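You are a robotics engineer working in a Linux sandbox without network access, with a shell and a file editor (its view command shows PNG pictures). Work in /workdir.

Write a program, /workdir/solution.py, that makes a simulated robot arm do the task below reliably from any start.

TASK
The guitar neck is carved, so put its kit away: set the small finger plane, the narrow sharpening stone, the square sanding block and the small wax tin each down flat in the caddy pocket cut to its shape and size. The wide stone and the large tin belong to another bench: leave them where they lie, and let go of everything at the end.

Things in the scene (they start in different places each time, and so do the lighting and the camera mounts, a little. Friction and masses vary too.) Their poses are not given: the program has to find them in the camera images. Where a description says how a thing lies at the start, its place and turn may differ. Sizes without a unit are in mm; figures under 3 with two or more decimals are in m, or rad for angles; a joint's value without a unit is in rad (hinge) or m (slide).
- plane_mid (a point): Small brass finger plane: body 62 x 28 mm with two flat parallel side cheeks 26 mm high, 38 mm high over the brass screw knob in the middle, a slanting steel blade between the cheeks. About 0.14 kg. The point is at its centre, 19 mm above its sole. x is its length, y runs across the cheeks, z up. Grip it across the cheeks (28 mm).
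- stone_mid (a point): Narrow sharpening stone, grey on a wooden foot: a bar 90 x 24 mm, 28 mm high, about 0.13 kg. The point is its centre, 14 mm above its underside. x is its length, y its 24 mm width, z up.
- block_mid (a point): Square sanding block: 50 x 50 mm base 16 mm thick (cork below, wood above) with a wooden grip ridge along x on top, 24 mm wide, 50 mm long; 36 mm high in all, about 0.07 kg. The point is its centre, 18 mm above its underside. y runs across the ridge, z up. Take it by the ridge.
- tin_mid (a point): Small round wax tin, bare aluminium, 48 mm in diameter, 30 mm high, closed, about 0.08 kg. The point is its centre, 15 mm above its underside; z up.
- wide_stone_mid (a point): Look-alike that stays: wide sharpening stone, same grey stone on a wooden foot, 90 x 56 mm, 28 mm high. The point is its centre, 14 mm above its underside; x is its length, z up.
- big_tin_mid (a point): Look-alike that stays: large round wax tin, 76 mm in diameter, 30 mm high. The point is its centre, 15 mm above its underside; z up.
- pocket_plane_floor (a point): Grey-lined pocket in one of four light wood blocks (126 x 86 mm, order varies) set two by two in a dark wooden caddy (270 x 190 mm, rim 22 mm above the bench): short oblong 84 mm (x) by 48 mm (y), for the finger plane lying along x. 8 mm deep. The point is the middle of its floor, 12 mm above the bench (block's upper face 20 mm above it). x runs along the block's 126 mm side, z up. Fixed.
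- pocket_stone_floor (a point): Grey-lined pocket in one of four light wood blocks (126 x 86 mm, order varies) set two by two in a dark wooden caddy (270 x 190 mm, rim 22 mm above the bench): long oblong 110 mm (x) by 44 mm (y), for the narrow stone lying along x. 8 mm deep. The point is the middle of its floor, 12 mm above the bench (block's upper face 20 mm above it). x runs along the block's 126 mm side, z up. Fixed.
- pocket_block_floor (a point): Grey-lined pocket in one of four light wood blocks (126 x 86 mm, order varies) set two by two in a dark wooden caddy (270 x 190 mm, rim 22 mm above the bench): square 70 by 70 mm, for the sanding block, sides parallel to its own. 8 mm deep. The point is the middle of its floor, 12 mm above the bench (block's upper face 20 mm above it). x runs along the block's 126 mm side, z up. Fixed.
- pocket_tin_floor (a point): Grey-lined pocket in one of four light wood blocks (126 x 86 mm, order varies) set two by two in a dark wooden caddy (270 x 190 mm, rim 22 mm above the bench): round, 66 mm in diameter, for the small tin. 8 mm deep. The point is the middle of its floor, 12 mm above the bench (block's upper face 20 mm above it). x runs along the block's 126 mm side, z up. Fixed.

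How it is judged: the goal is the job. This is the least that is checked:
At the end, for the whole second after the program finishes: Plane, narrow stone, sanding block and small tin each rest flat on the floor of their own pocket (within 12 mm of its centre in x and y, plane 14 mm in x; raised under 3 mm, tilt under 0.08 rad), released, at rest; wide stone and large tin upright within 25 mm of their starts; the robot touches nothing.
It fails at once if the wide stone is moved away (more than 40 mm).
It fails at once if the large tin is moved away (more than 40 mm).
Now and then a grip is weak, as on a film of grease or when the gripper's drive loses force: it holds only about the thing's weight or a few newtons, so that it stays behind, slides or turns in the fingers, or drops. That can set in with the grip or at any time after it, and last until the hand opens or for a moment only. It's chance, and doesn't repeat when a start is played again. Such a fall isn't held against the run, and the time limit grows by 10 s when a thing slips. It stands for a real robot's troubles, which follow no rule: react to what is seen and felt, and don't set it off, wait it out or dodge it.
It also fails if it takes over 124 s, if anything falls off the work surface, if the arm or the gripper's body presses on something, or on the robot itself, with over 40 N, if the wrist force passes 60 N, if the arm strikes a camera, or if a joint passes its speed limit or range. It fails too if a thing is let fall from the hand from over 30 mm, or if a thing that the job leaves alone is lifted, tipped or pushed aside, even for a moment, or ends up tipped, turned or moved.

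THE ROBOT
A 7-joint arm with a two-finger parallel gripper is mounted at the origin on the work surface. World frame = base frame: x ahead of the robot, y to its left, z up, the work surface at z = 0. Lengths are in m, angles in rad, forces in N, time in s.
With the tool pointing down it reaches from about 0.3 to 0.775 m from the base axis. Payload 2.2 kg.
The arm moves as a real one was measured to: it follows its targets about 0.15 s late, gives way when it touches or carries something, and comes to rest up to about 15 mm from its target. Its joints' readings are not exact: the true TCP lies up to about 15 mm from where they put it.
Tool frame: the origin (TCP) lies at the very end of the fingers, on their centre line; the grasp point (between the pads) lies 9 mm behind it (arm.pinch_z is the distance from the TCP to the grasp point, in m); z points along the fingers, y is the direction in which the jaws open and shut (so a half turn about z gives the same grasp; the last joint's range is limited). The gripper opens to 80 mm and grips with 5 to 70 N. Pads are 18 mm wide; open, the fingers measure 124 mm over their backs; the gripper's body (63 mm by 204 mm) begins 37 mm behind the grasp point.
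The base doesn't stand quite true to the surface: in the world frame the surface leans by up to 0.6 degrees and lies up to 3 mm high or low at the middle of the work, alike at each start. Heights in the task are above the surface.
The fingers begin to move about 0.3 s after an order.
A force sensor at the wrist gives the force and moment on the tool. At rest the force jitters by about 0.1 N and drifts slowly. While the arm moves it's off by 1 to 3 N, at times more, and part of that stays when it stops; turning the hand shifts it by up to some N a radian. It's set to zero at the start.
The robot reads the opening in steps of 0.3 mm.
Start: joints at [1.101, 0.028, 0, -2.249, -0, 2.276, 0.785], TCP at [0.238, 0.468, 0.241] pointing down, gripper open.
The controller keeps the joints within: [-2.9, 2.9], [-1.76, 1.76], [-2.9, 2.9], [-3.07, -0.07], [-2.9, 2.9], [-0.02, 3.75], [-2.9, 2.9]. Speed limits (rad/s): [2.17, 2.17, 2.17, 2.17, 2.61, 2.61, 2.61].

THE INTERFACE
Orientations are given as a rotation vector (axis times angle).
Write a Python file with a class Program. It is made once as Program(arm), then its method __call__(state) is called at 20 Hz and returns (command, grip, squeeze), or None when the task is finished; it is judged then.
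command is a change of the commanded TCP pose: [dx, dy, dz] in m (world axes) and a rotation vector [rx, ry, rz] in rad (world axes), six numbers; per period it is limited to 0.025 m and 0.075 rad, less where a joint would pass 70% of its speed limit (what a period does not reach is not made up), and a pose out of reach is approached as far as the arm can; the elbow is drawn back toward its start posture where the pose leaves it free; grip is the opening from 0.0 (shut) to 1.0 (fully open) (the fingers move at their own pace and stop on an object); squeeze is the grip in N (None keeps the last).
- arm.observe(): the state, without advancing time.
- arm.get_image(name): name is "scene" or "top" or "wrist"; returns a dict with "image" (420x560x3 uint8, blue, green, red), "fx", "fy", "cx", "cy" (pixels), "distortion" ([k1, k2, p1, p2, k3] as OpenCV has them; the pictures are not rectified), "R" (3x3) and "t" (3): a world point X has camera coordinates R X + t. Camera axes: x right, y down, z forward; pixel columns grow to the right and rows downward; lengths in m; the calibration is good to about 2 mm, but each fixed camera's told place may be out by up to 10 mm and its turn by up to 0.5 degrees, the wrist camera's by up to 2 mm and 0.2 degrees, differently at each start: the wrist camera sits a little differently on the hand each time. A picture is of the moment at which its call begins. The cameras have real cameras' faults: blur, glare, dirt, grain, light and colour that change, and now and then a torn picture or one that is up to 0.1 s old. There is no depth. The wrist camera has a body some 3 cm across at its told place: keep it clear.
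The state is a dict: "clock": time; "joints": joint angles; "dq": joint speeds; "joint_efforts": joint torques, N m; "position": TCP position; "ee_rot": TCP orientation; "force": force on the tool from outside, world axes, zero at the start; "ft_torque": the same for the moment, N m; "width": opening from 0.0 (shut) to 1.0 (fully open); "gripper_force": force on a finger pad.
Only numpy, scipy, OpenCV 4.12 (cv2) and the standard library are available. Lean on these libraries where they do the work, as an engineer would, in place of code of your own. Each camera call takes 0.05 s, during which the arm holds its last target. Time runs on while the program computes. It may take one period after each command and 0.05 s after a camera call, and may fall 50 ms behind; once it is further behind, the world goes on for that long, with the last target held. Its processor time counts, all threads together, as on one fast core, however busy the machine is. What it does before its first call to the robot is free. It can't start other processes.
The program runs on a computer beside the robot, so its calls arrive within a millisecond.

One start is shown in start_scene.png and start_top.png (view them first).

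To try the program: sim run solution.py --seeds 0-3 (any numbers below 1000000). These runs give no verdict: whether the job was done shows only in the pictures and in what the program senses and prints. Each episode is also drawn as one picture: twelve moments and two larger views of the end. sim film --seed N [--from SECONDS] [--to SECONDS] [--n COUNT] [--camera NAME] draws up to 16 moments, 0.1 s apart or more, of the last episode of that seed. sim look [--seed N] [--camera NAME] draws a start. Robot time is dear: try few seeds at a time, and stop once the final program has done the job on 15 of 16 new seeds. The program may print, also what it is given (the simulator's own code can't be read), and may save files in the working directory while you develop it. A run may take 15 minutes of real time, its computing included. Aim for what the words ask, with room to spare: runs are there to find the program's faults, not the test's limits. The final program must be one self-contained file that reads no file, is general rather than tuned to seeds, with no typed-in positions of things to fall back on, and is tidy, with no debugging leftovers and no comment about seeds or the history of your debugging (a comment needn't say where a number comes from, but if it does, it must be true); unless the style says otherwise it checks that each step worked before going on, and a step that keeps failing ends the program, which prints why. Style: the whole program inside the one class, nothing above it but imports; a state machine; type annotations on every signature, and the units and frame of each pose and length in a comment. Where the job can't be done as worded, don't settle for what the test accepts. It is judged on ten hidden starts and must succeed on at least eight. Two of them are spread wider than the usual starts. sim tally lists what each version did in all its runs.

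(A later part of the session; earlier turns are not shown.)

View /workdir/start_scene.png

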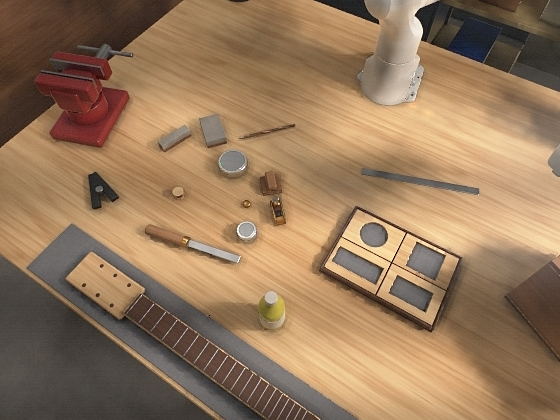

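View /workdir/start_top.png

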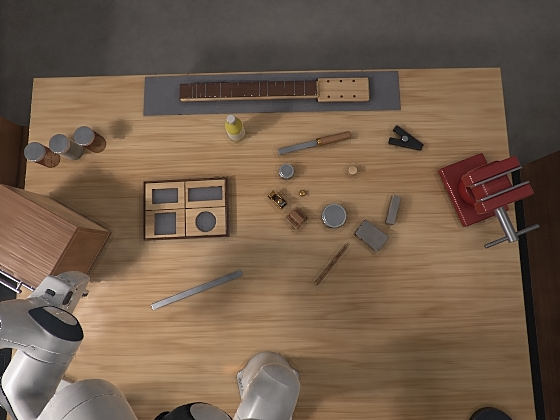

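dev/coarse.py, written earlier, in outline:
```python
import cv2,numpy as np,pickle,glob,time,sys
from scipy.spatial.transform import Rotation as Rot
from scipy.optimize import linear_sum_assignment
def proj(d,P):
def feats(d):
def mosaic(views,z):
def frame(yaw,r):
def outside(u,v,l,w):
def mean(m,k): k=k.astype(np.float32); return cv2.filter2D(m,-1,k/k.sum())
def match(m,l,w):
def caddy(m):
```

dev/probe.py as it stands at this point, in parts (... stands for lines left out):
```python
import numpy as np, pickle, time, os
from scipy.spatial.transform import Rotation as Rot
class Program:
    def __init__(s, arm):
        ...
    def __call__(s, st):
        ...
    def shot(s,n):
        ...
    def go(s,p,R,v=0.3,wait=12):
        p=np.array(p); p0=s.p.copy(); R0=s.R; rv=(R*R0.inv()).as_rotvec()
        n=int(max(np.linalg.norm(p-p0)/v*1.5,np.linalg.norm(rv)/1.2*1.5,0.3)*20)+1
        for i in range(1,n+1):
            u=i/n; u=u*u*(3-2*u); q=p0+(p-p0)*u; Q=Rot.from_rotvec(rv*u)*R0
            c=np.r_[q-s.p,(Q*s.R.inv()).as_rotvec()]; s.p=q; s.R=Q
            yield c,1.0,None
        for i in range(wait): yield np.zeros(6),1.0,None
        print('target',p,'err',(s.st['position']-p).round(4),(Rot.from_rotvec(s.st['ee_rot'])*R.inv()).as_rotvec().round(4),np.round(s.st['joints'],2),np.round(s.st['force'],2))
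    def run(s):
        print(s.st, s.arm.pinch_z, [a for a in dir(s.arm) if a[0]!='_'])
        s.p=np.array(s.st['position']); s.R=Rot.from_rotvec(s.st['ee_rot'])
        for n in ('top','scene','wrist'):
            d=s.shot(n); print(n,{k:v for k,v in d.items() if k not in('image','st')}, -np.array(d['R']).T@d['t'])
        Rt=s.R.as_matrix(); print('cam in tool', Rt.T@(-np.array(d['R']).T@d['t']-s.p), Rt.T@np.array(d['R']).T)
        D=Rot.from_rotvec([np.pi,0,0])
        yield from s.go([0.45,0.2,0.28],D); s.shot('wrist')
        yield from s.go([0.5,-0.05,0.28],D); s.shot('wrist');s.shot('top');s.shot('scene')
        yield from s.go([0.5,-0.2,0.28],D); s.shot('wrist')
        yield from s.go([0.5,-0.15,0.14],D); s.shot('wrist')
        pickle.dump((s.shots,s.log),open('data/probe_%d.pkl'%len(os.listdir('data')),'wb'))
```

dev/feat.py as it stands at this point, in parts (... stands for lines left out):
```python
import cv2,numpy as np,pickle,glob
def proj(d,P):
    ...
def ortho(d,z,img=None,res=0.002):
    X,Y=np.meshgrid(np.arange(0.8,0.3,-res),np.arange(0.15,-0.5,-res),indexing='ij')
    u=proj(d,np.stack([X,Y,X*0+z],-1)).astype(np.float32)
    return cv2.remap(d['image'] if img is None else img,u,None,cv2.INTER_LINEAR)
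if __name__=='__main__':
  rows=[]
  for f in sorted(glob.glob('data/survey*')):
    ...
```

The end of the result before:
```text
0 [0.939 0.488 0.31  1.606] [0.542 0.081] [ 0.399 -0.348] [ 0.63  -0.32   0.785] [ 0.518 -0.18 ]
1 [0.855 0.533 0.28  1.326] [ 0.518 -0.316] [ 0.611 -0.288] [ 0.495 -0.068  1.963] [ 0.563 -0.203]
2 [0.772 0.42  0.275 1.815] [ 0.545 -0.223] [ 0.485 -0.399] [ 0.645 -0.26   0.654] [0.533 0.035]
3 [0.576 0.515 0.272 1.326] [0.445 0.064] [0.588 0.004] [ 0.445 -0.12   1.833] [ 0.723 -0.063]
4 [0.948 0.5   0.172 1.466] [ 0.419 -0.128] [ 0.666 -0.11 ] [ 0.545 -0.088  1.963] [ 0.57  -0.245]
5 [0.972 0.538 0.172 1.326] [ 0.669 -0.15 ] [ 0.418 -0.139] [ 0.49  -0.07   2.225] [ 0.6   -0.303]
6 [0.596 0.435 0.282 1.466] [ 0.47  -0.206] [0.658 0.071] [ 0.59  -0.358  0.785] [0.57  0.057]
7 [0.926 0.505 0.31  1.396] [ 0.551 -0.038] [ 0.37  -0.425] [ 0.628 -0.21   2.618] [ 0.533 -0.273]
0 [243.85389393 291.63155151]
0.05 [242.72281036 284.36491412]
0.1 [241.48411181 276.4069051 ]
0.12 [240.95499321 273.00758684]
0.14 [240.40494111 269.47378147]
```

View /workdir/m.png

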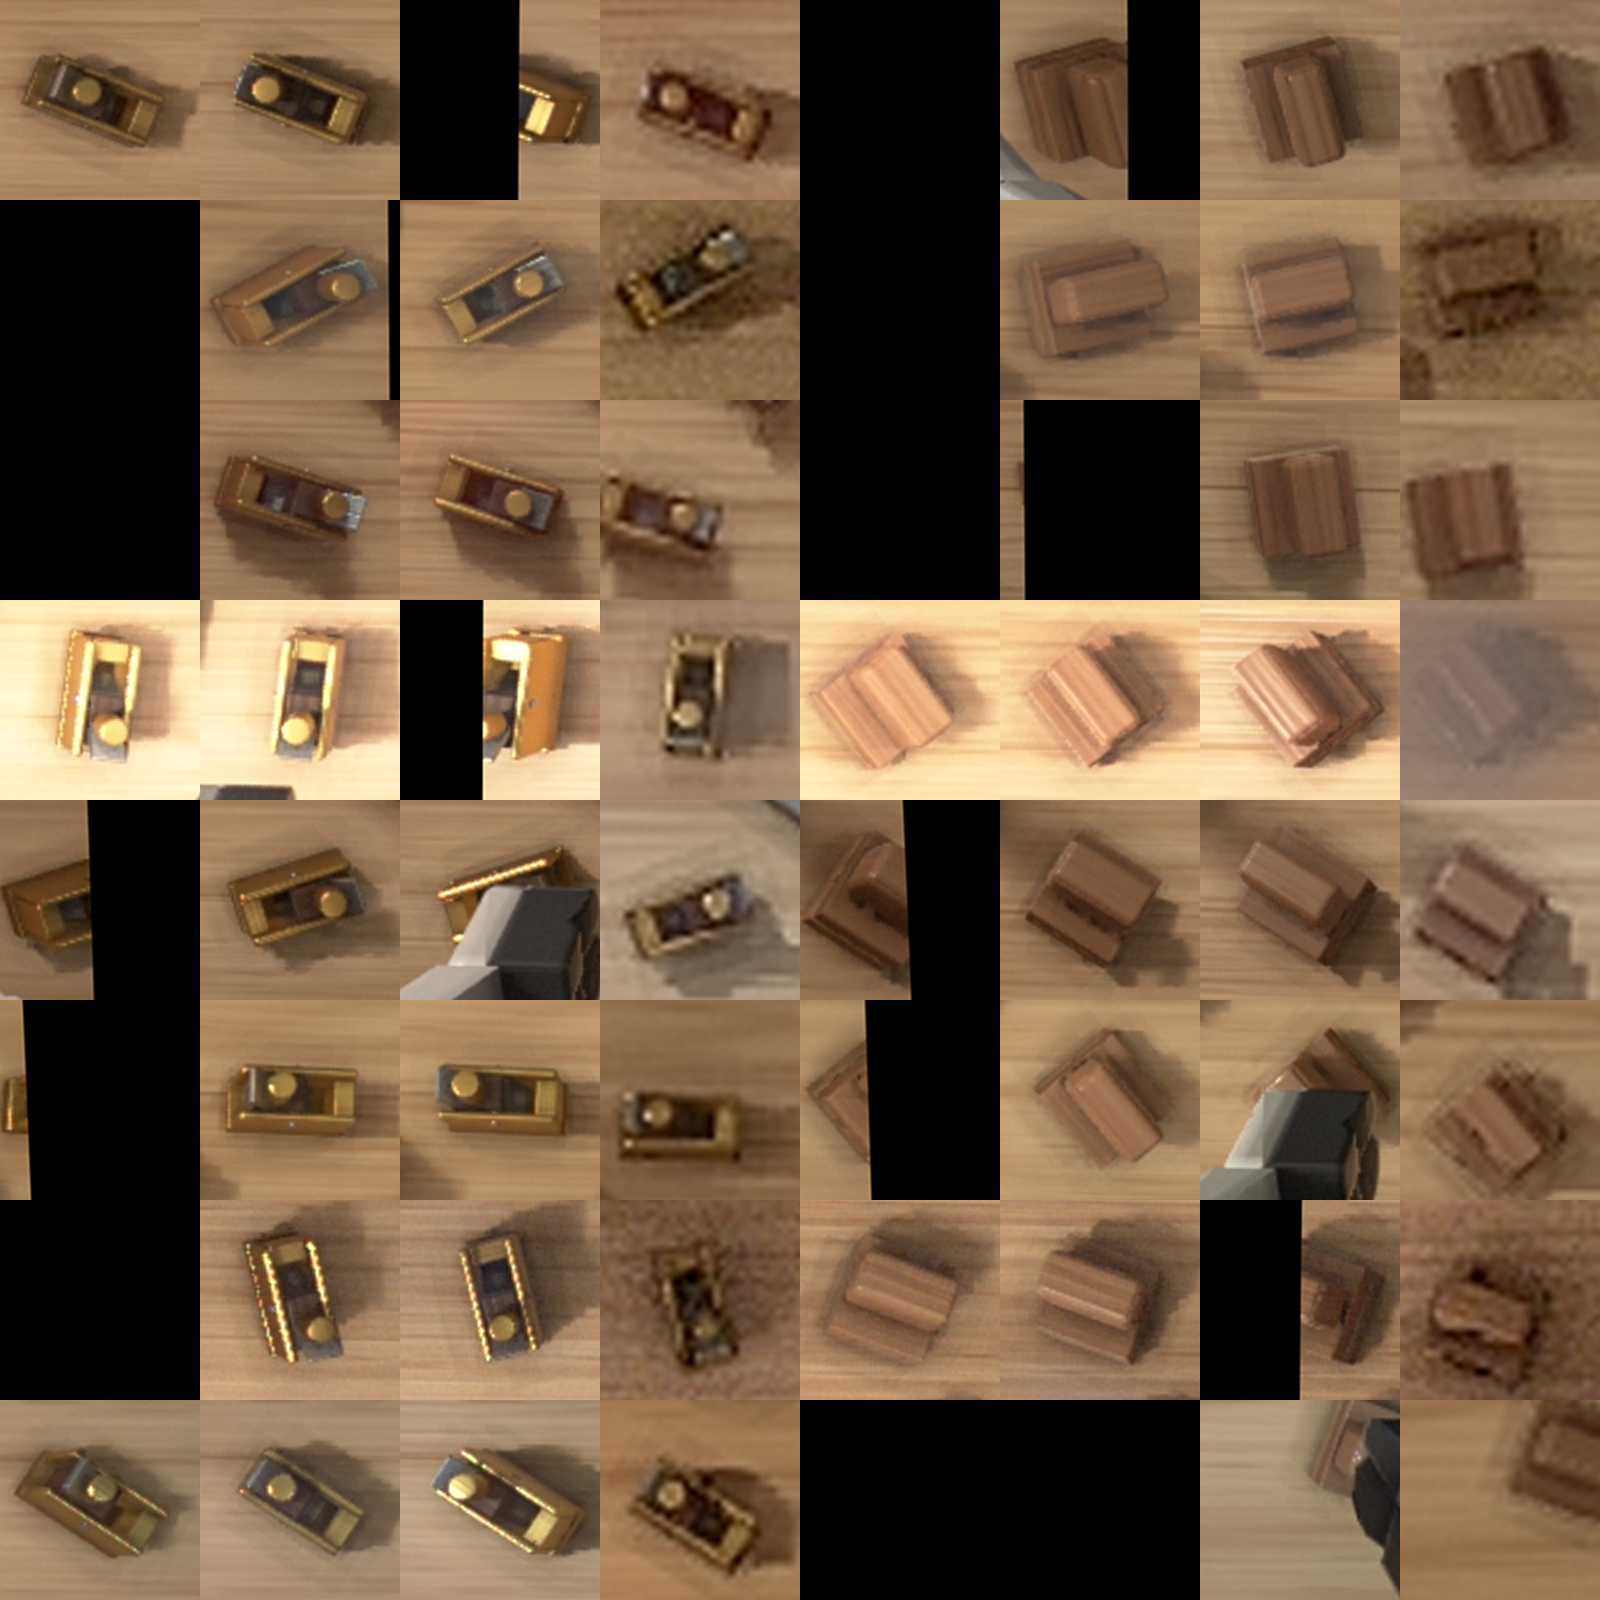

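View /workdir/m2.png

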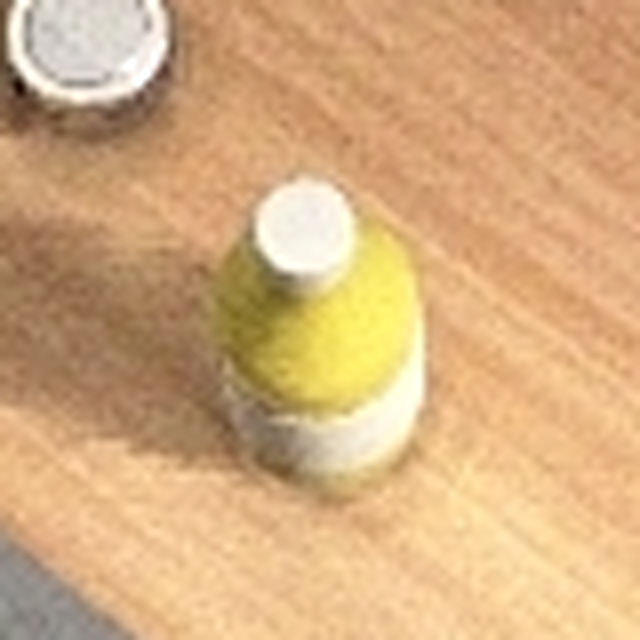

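```bash
cd /workdir; python3 - <<'E'
s=open('dev/probe.py').read()
i=s.index('    def run(s):')
s=s[:i].replace('yield c,1.0,None','yield c,s.grip,None').replace('np.zeros(6),1.0','np.zeros(6),s.grip')+'''    def run(s):
        s.grip=1.0
        s.p=np.array(s.st['position']); s.R=Rot.from_rotvec(s.st['ee_rot'])
        for n in ('top','scene'): d=s.shot(n)
        t=s.shots[0]['t']; key=min(T,key=lambda k:np.linalg.norm(np.array(T[k][0])-t)); print(key)
        D=Rot.from_rotvec([0,-0.38,0])*Rot.from_rotvec([np.pi,0,0])
        off=D.apply([0.0832,-0.0143,-0.0905])
        for y in (0.26,0.04,-0.14,-0.32):
            yield from s.go(np.array([0.49,y,0.45])-off,D,v=0.4,wait=8); s.shot('wrist')
        for x,y,a in T[key][1]:
            D=Rot.from_rotvec([0,0,a])*Rot.from_rotvec([np.pi,0,0]); s.grip=0.8
            yield from s.go([x,y,0.13],D,wait=8); s.shot('wrist')
            yield from s.go([x,y,0.06],D,wait=8); s.shot('wrist')
            if (x,y,a)==T[key][1][1]:
                f0=s.st['force'][2]
                for i in range(90):
                    s.p=s.p-[0,0,0.001]; yield np.array([0,0,-0.001,0,0,0]),s.grip,None
                    if s.st['force'][2]-f0>2: print('touch',s.st['position'],s.p,s.st['force'])
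                    if s.st['force'][2]-f0>8: break
                s.shot('wrist')
            yield from s.go([x,y,0.13],D,wait=0)
        pickle.dump((s.shots,s.log),open('data/hover_%d.pkl'%key,'wb'))
'''
import pickle,glob
F=sorted(glob.glob('data/survey*')); t=lambda n:list(map(float,pickle.load(open(F[n],'rb'))[0][0]['t']))
T={0:(t(3),[(.588,.004,.73),(.445,-.12,-1.31),(.723,-.063,-1.7),(.445,.064,-.07),(.56,.2,1.326)]),
1:(t(2),[(.485,-.399,.12),(.645,-.26,.654),(.533,.035,.5),(.545,-.223,1.31),(.46,.22,1.815)]),
2:(t(1),[(.611,-.288,-1.36),(.495,-.068,-1.18),(.563,-.203,0),(.518,-.316,-1.05),(.49,.22,-1.815)])}
open('dev/probe3.py','w').write('T=%r\n'%T+s)
E
sim run dev/probe3.py --seeds 0-2 | grep -v target; python3 -c "
import cv2,numpy as np,pickle,glob
for k in range(3):
  sh,log=pickle.load(open(f'data/hover_{k}.pkl','rb')); im=[d['image'] for d in sh[6:]]; im.append(sh[3]['image'])
  cv2.imwrite(f'h{k}.png',np.vstack([np.hstack(im[i:i+3]) for i in range(0,12,3)]))"
```

View /workdir/h0.png

View /workdir/h1.png

View /workdir/h2.png

```text
seed 0: ran (28.8 s)
  peaks (forces smoothed over 0.04 s; joint_speed as a share of its limit): {'wrist_N': 11.57, 'joint_speed': 0.5}
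  printed:
    0
    touch [ 0.43977906 -0.11895545  0.00422296] [ 0.445 -0.12  -0.001] [-3.86460681 -0.16249938  9.76800612]
seed 1: ran (26.4 s)
  peaks (forces smoothed over 0.04 s; joint_speed as a share of its limit): {'wrist_N': 11.42, 'joint_speed': 0.55}
  printed:
    1
    touch [ 0.63979114 -0.25692192  0.00679879] [ 0.645 -0.26   0.002] [-5.32799514  2.12448062  5.22812764]
    touch [ 0.63988902 -0.25696653  0.00685849] [ 0.645 -0.26   0.001] [-2.84381147  1.25634114  4.15711355]
    touch [ 0.63988309 -0.25695781  0.00684115] [ 6.45000000e-01 -2.60000000e-01 -4.85722573e-17] [-2.91663554  1.36688203  4.40542557]
    touch [ 0.63986035 -0.25695315  0.00679775] [ 0.645 -0.26  -0.001] [-3.19815884  1.56440599  5.46576583]
    touch [ 0.63984908 -0.25694164  0.00676388] [ 0.645 -0.26  -0.002] [-3.30450439  1.7028624   6.25262595]
    touch [ 0.63983307 -0.25693899  0.00672708] [ 0.645 -0.26  -0.003] [-3.61557837  1.80898408  7.16808674]
    touch [ 0.63980533 -0.25693778  0.00668085] [ 0.645 -0.26  -0.004] [-3.75349218  1.96511964  8.06601518]
    touch [ 0.63979124 -0.25693948  0.0066498 ] [ 0.645 -0.26  -0.005] [-3.97245332  2.1479516   8.97729266]
seed 2: ran (27.35 s)
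  peaks (forces smoothed over 0.04 s; joint_speed as a share of its limit): {'wrist_N': 11.65, 'joint_speed': 0.66}
  printed:
    2
    touch [ 0.48937734 -0.06803588  0.00504989] [ 4.95000000e-01 -6.80000000e-02 -4.85722573e-17] [-5.2979042   0.74877812 12.27799892]
seed 0 drawn, picture: /workdir/pics/film_12_0.png
seed 1 drawn, picture: /workdir/pics/film_12_1.png
seed 2 drawn, picture: /workdir/pics/film_12_2.png
3 run
```

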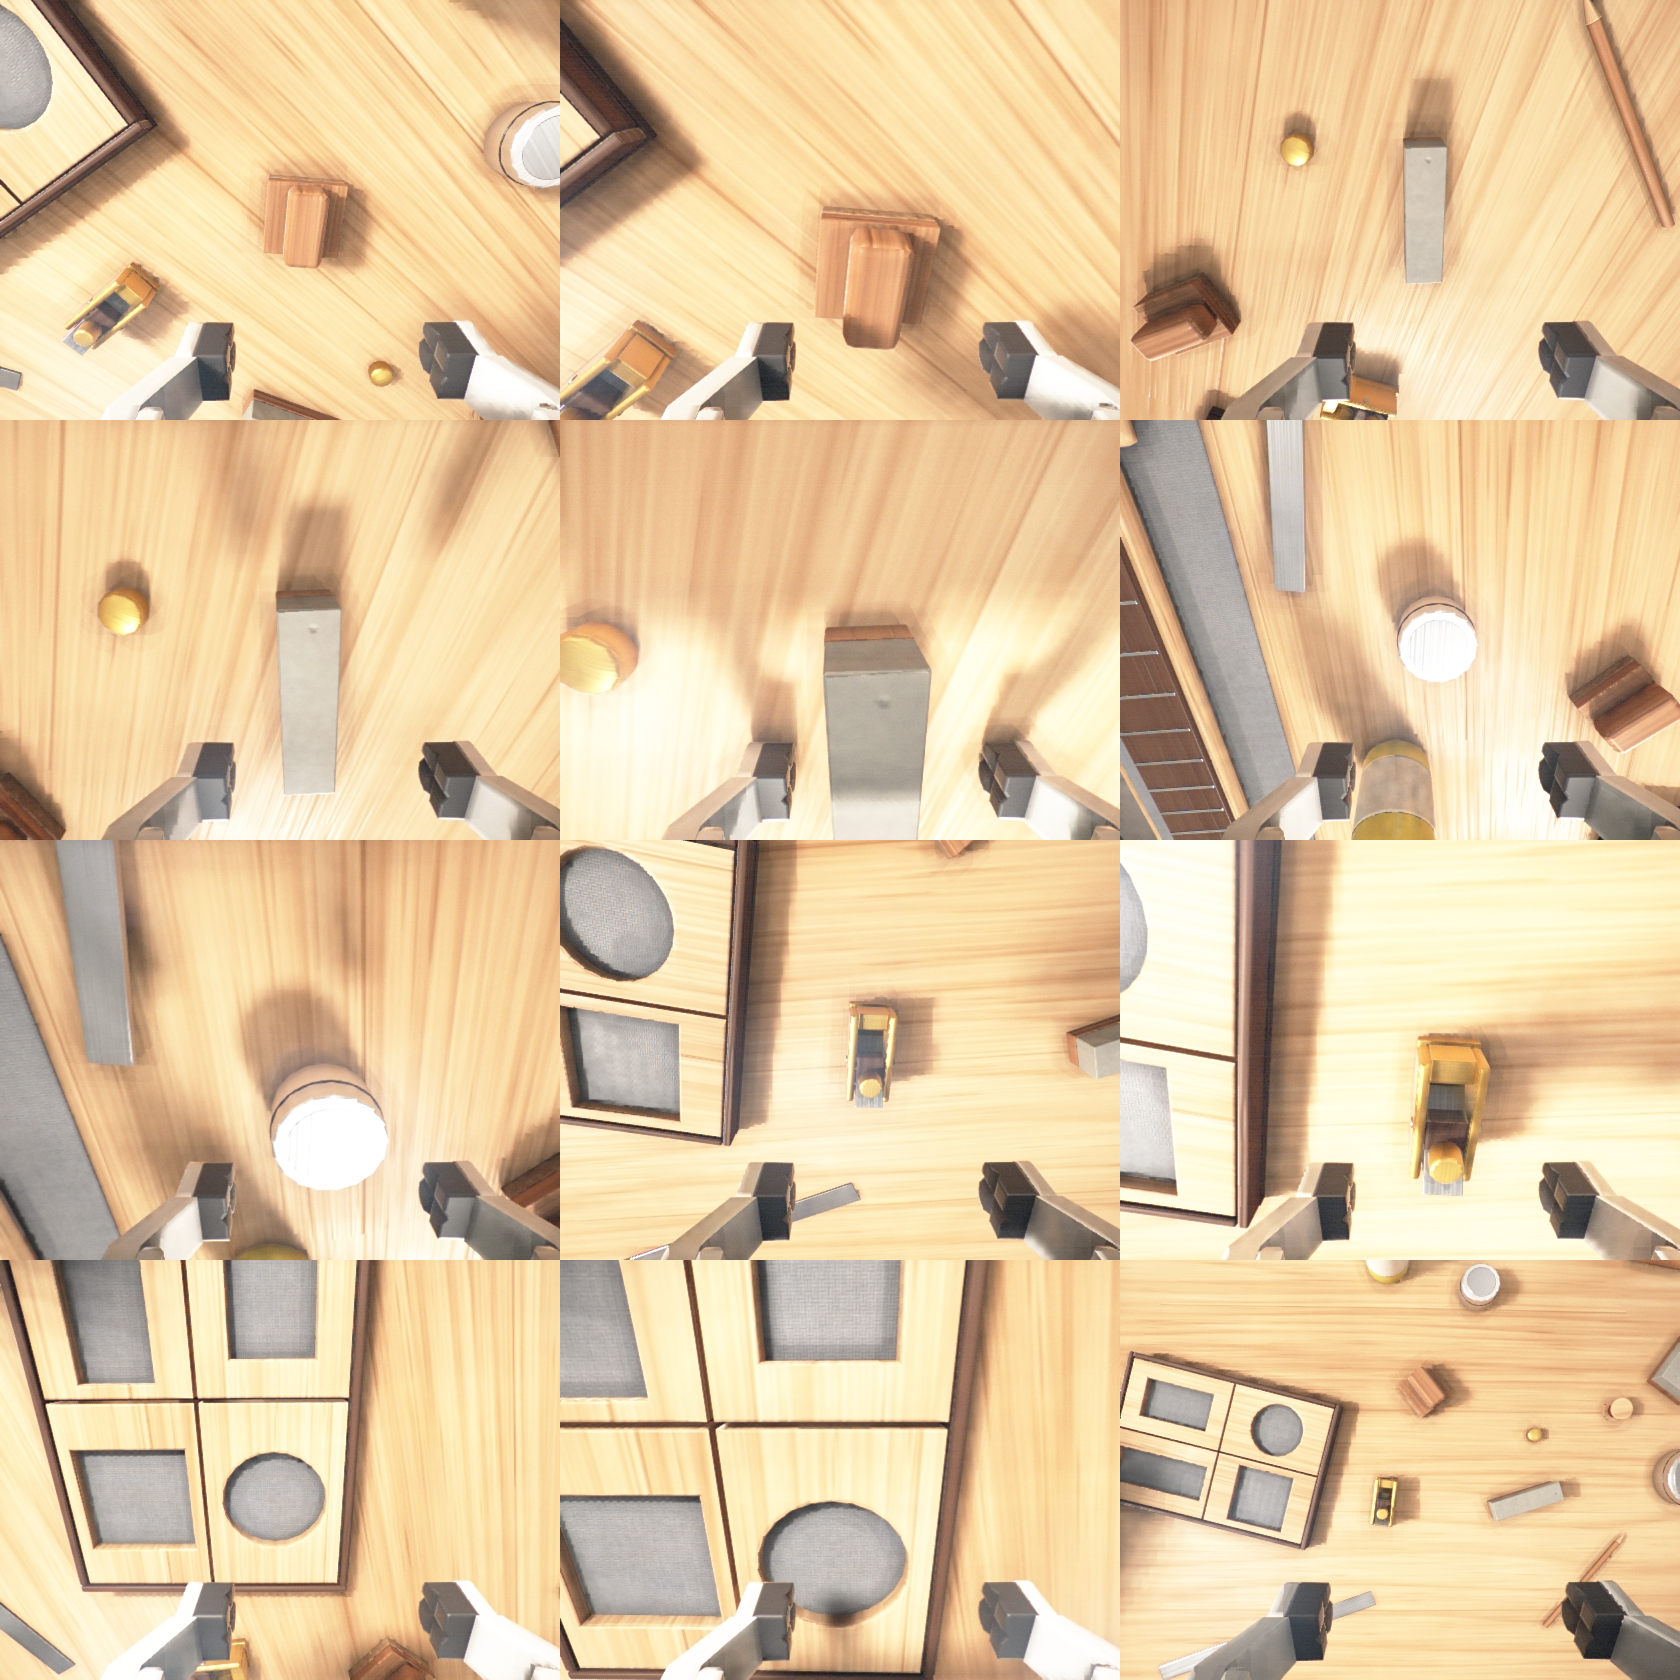

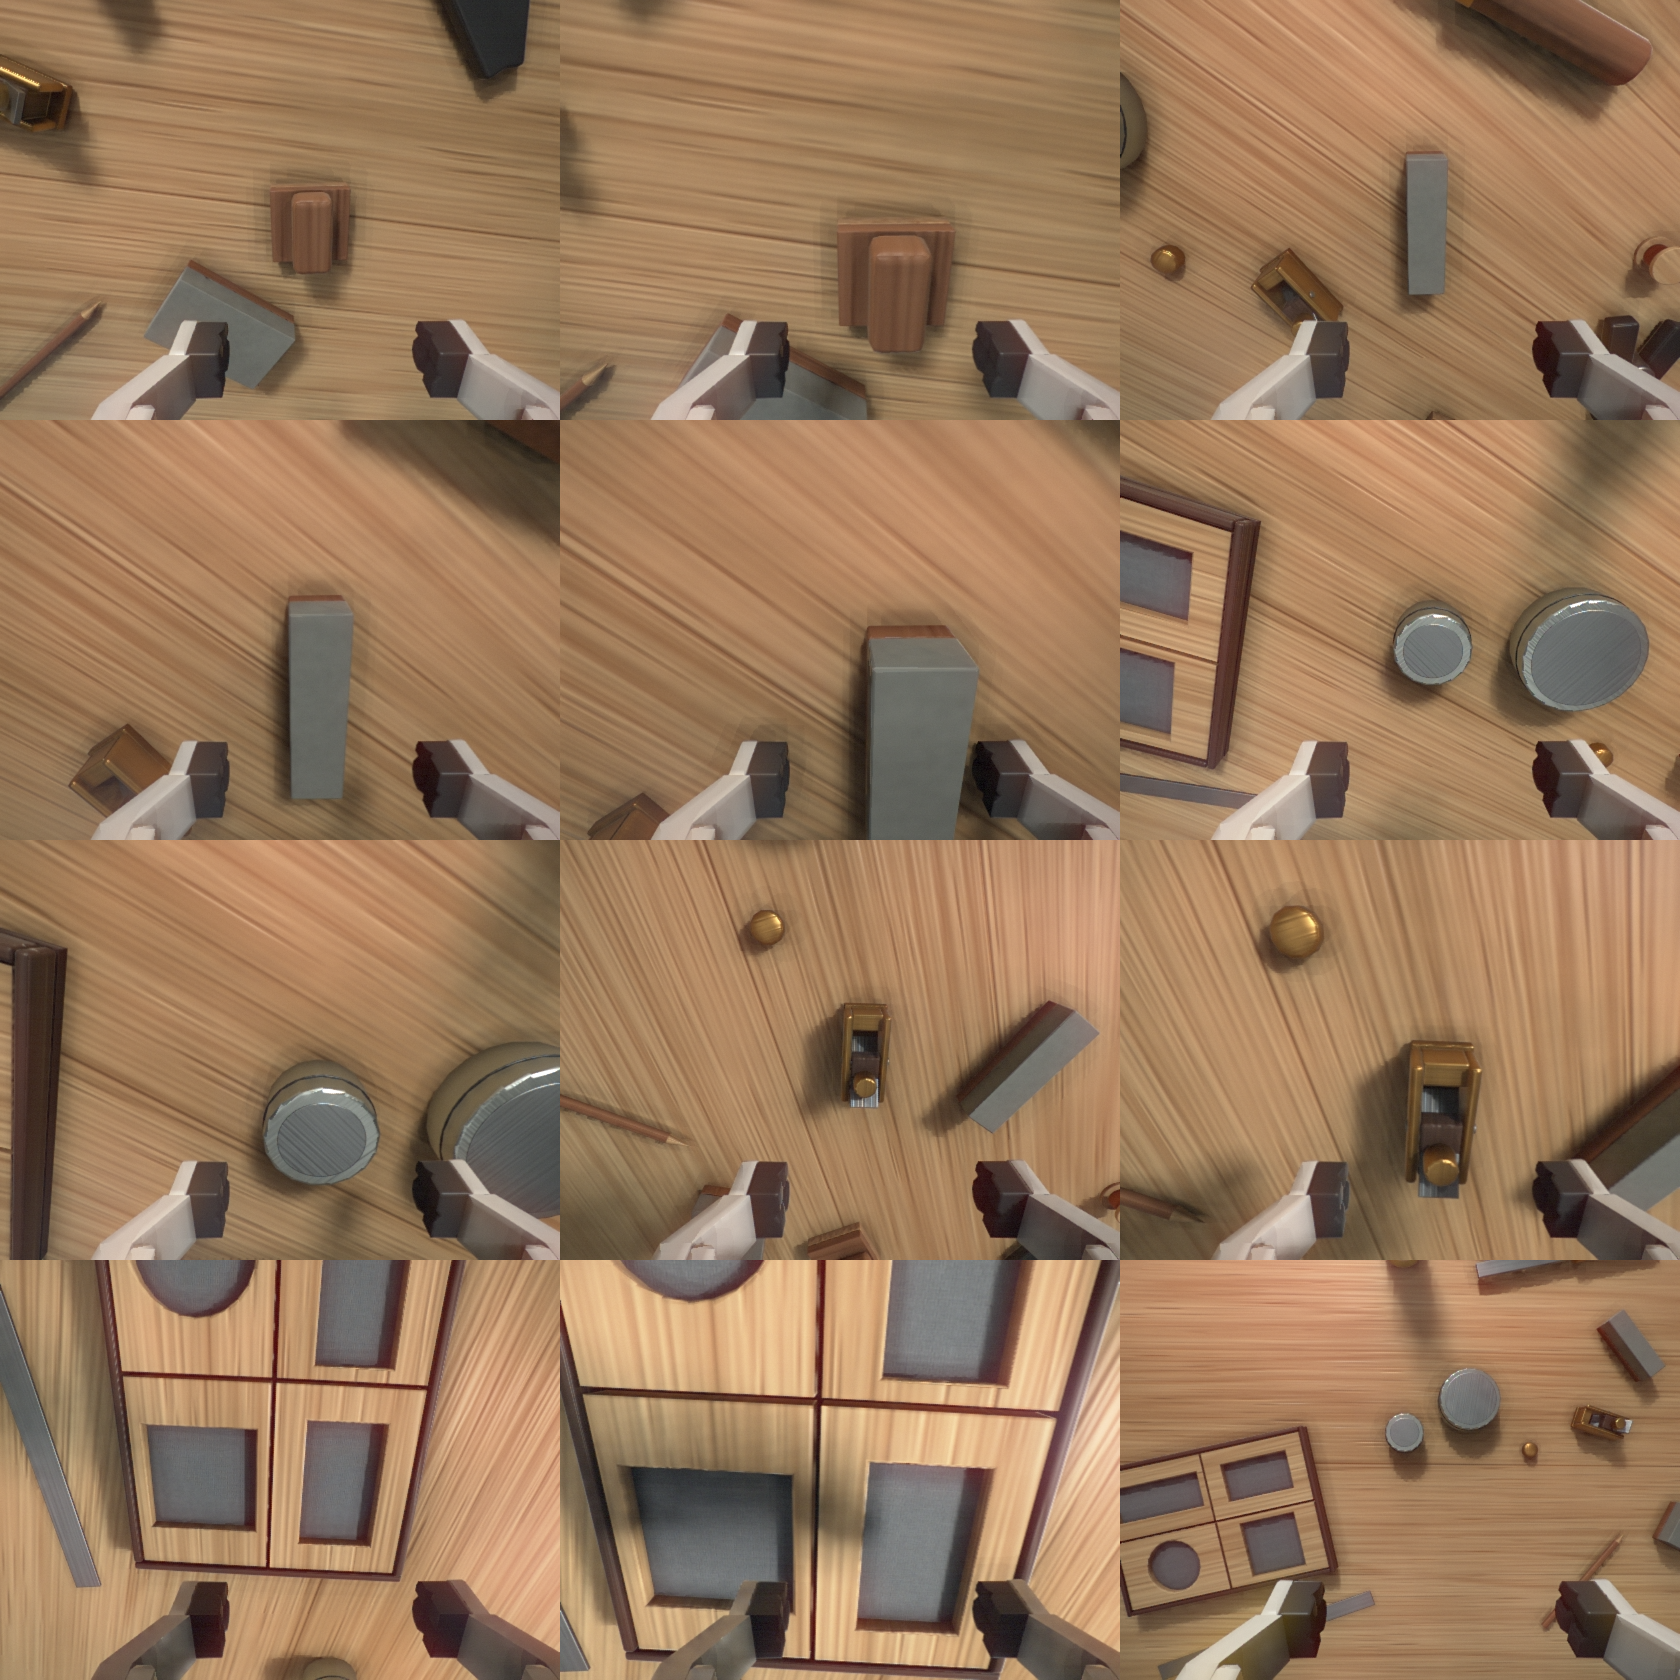

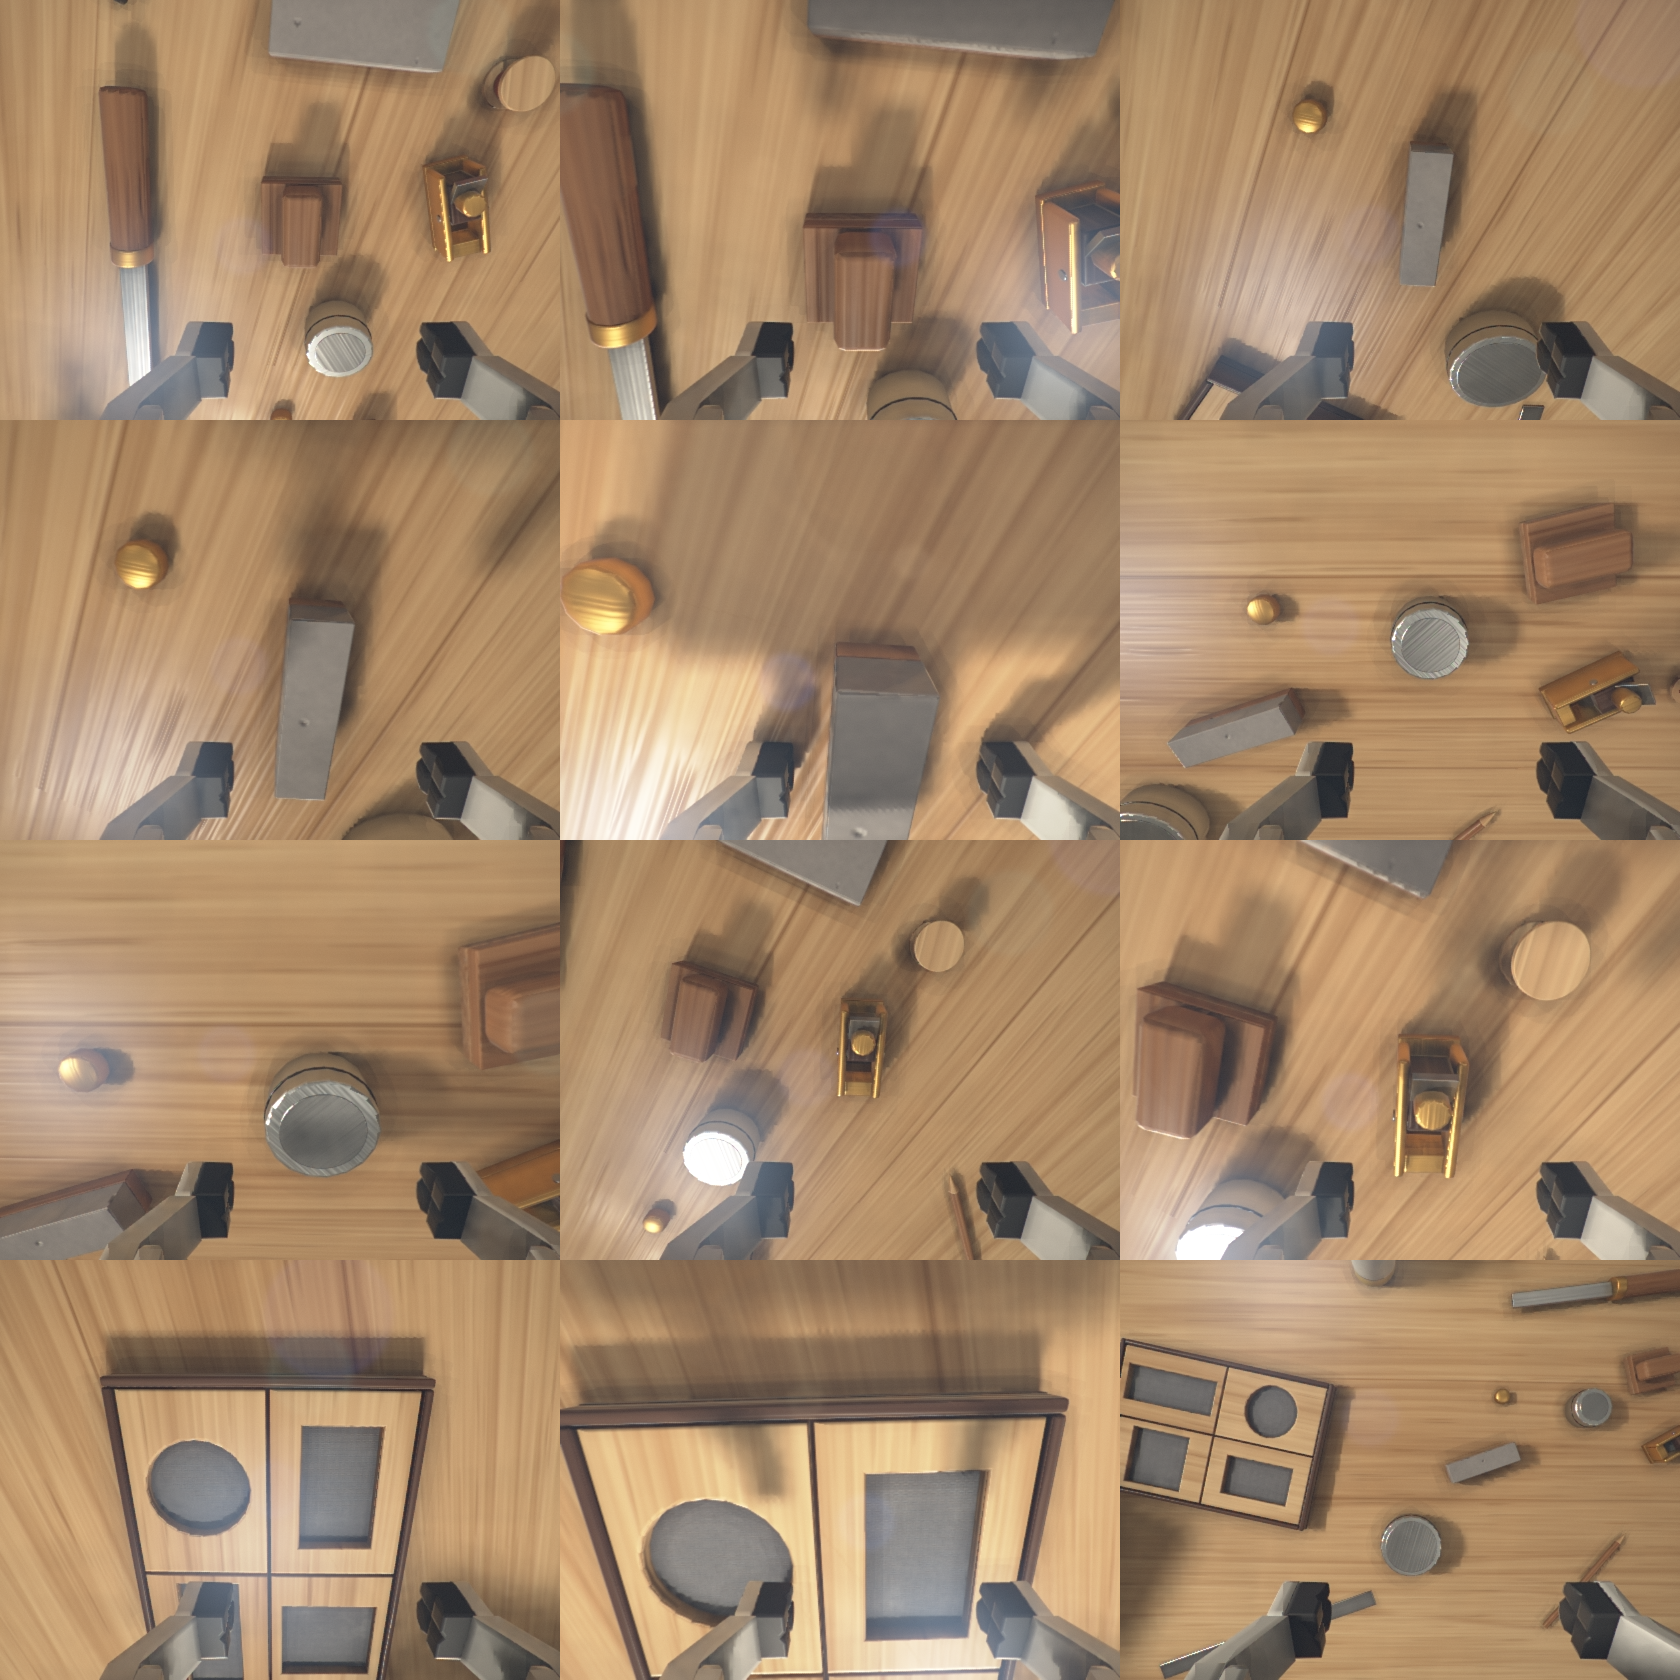

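```bash
cd /workdir; cat > dev/z2.py <<'E'
import sys; sys.path.insert(0,'dev')
from coarse import *
sh,log=pickle.load(open(sorted(glob.glob('data/survey*'))[0],'rb'))
cv2.imwrite('m.png',np.vstack([np.hstack([cv2.resize(sh[0]['image'][100:340,0:260],None,fx=3,fy=3),cv2.resize(sh[2]['image'][180:420,300:560],None,fx=3,fy=3)]),np.hstack([cv2.resize(sh[3]['image'][160:400,0:260],None,fx=3,fy=3),cv2.resize(sh[0]['image'][100:340,300:560],None,fx=3,fy=3)])]))
sh,log=pickle.load(open('data/hover_1.pkl','rb'))
np.set_printoptions(precision=4,suppress=True,linewidth=200)
for l in log[175:260:2]: print(round(l['clock'],2),l['cmd'],(l['position']-l['cmd'])*1000,l['force'].round(1),round(l['width'],3))
E
python3 dev/z2.py
```

View /workdir/m.png

View /workdir/pics/film_12_0.png

```text
9.15 [ 0.6067 -0.2933  0.13  ] [-29.7024 -18.4387   2.8985] [-0.3  0.2  0.9] 0.799
9.25 [ 0.624  -0.2783  0.13  ] [-26.5706 -14.589    2.7631] [0.7 0.5 0.7] 0.799
9.35 [ 0.6369 -0.267   0.13  ] [-21.3133  -9.8519   2.174 ] [-0.3 -0.2  0.2] 0.799
9.45 [ 0.644  -0.2608  0.13  ] [-13.6093  -3.9315   1.4496] [-0.1  1.4 -0.2] 0.799
9.55 [ 0.645 -0.26   0.13 ] [-4.3331  2.4993  0.553 ] [0.9 1.4 0.4] 0.799
9.65 [ 0.645 -0.26   0.13 ] [ 0.1769  3.9396 -0.5284] [ 0.6  0.4 -0. ] 0.799
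9.75 [ 0.645 -0.26   0.13 ] [ 0.8862  2.6764 -1.2479] [-0.1 -0.   0.2] 0.799
9.85 [ 0.645 -0.26   0.13 ] [ 0.7634  2.0083 -1.1755] [-0.4 -0.1  0.2] 0.799
10.0 [ 0.645 -0.26   0.127] [0.8298 1.8739 2.1209] [-0.3  0.  -0.1] 0.799
10.1 [ 0.645  -0.26    0.1079] [ 0.6534  1.9261 20.7245] [ 0.3 -0.1  0.9] 0.799
10.2 [ 0.645  -0.26    0.0821] [-1.3411  2.7159 39.2464] [0.3 0.2 3.3] 0.799
10.3 [ 0.645 -0.26   0.063] [-6.0059  4.4883 37.9746] [ 1.4 -1.   1.6] 0.799
10.4 [ 0.645 -0.26   0.06 ] [-8.595   5.2767 13.5319] [-0.   0.  -1.6] 0.799
10.5 [ 0.645 -0.26   0.06 ] [-8.1929  4.8418 -5.9012] [-0.1  0.  -3. ] 0.799
10.6 [ 0.645 -0.26   0.06 ] [-4.8947  3.4679 -8.7833] [ 0.5  0.  -1.6] 0.799
10.7 [ 0.645 -0.26   0.06 ] [-0.4859  1.7374 -4.1833] [ 0.1 -0.3  0.9] 0.799
10.85 [ 0.645 -0.26   0.059] [ 1.2329  1.0695 -1.4048] [-0.3  0.2 -0.3] 0.799
10.95 [ 0.645 -0.26   0.057] [1.2284 1.056  0.592 ] [-0.1  0.2  0. ] 0.799
11.05 [ 0.645 -0.26   0.055] [1.1887 1.0894 2.4856] [-0.2  0.1  0.1] 0.799
11.15 [ 0.645 -0.26   0.053] [0.9076 1.1973 3.7088] [ 0.  -0.  -0.1] 0.799
11.25 [ 0.645 -0.26   0.051] [0.2201 1.4654 3.8571] [0.1 0.  0.3] 0.799
11.35 [ 0.645 -0.26   0.049] [-0.6599  1.8083  3.5071] [ 0.1  0.4 -0. ] 0.799
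11.45 [ 0.645 -0.26   0.047] [-1.4804  2.123   3.3451] [-0.1 -0.3 -0.1] 0.799
11.55 [ 0.645 -0.26   0.045] [-2.1936  2.3756  3.4973] [-0.1 -0.2  0.3] 0.799
11.65 [ 0.645 -0.26   0.043] [-2.857   2.6325  3.7732] [-0.2 -0.3  0.1] 0.799
11.75 [ 0.645 -0.26   0.041] [-3.4235  2.8382  3.9965] [-0.1 -0.1  0.1] 0.799
11.85 [ 0.645 -0.26   0.039] [-3.7417  2.9304  4.0832] [-0.3 -0.2  0.4] 0.799
11.95 [ 0.645 -0.26   0.037] [-3.9775  2.9936  4.0533] [ 0.  -0.2  0.3] 0.799
12.05 [ 0.645 -0.26   0.035] [-4.2045  3.0668  3.9833] [ 0.1 -0.1  0.1] 0.799
12.15 [ 0.645 -0.26   0.033] [-4.4351  3.1237  3.9679] [-0.1  0.1 -0.1] 0.799
12.25 [ 0.645 -0.26   0.031] [-4.6626  3.1769  4.0174] [-0.2  0.2  0.1] 0.799
12.35 [ 0.645 -0.26   0.029] [-4.887   3.2381  4.0865] [ 0.1 -0.1 -0. ] 0.799
12.45 [ 0.645 -0.26   0.027] [-5.0964  3.299   4.1442] [-0.1 -0.   0.3] 0.799
12.55 [ 0.645 -0.26   0.025] [-5.2025  3.3222  4.2063] [0.  0.1 0.5] 0.799
12.65 [ 0.645 -0.26   0.023] [-5.2327  3.3083  4.2565] [-0.1  0.1  0.4] 0.799
12.75 [ 0.645 -0.26   0.021] [-5.2455  3.2989  4.258 ] [-0.4 -0.3  0.4] 0.799
12.85 [ 0.645 -0.26   0.019] [-5.2536  3.2749  4.2491] [0.  0.1 0.1] 0.799
12.95 [ 0.645 -0.26   0.017] [-5.2521  3.2584  4.2501] [0.  0.1 0.4] 0.799
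13.05 [ 0.645 -0.26   0.015] [-5.2487  3.2339  4.2689] [-0.3  0.1  0.2] 0.799
13.15 [ 0.645 -0.26   0.013] [-5.2521  3.2162  4.2884] [-0.2  0.2  0.3] 0.799
13.25 [ 0.645 -0.26   0.011] [-5.2641  3.1988  4.2968] [0.2 0.3 0.2] 0.799
13.35 [ 0.645 -0.26   0.009] [-5.2775  3.1852  4.2986] [ 0.1 -0.   0.1] 0.799
13.45 [ 0.645 -0.26   0.007] [-5.2816  3.1717  4.3101] [-0.2 -0.3  0.2] 0.799
```

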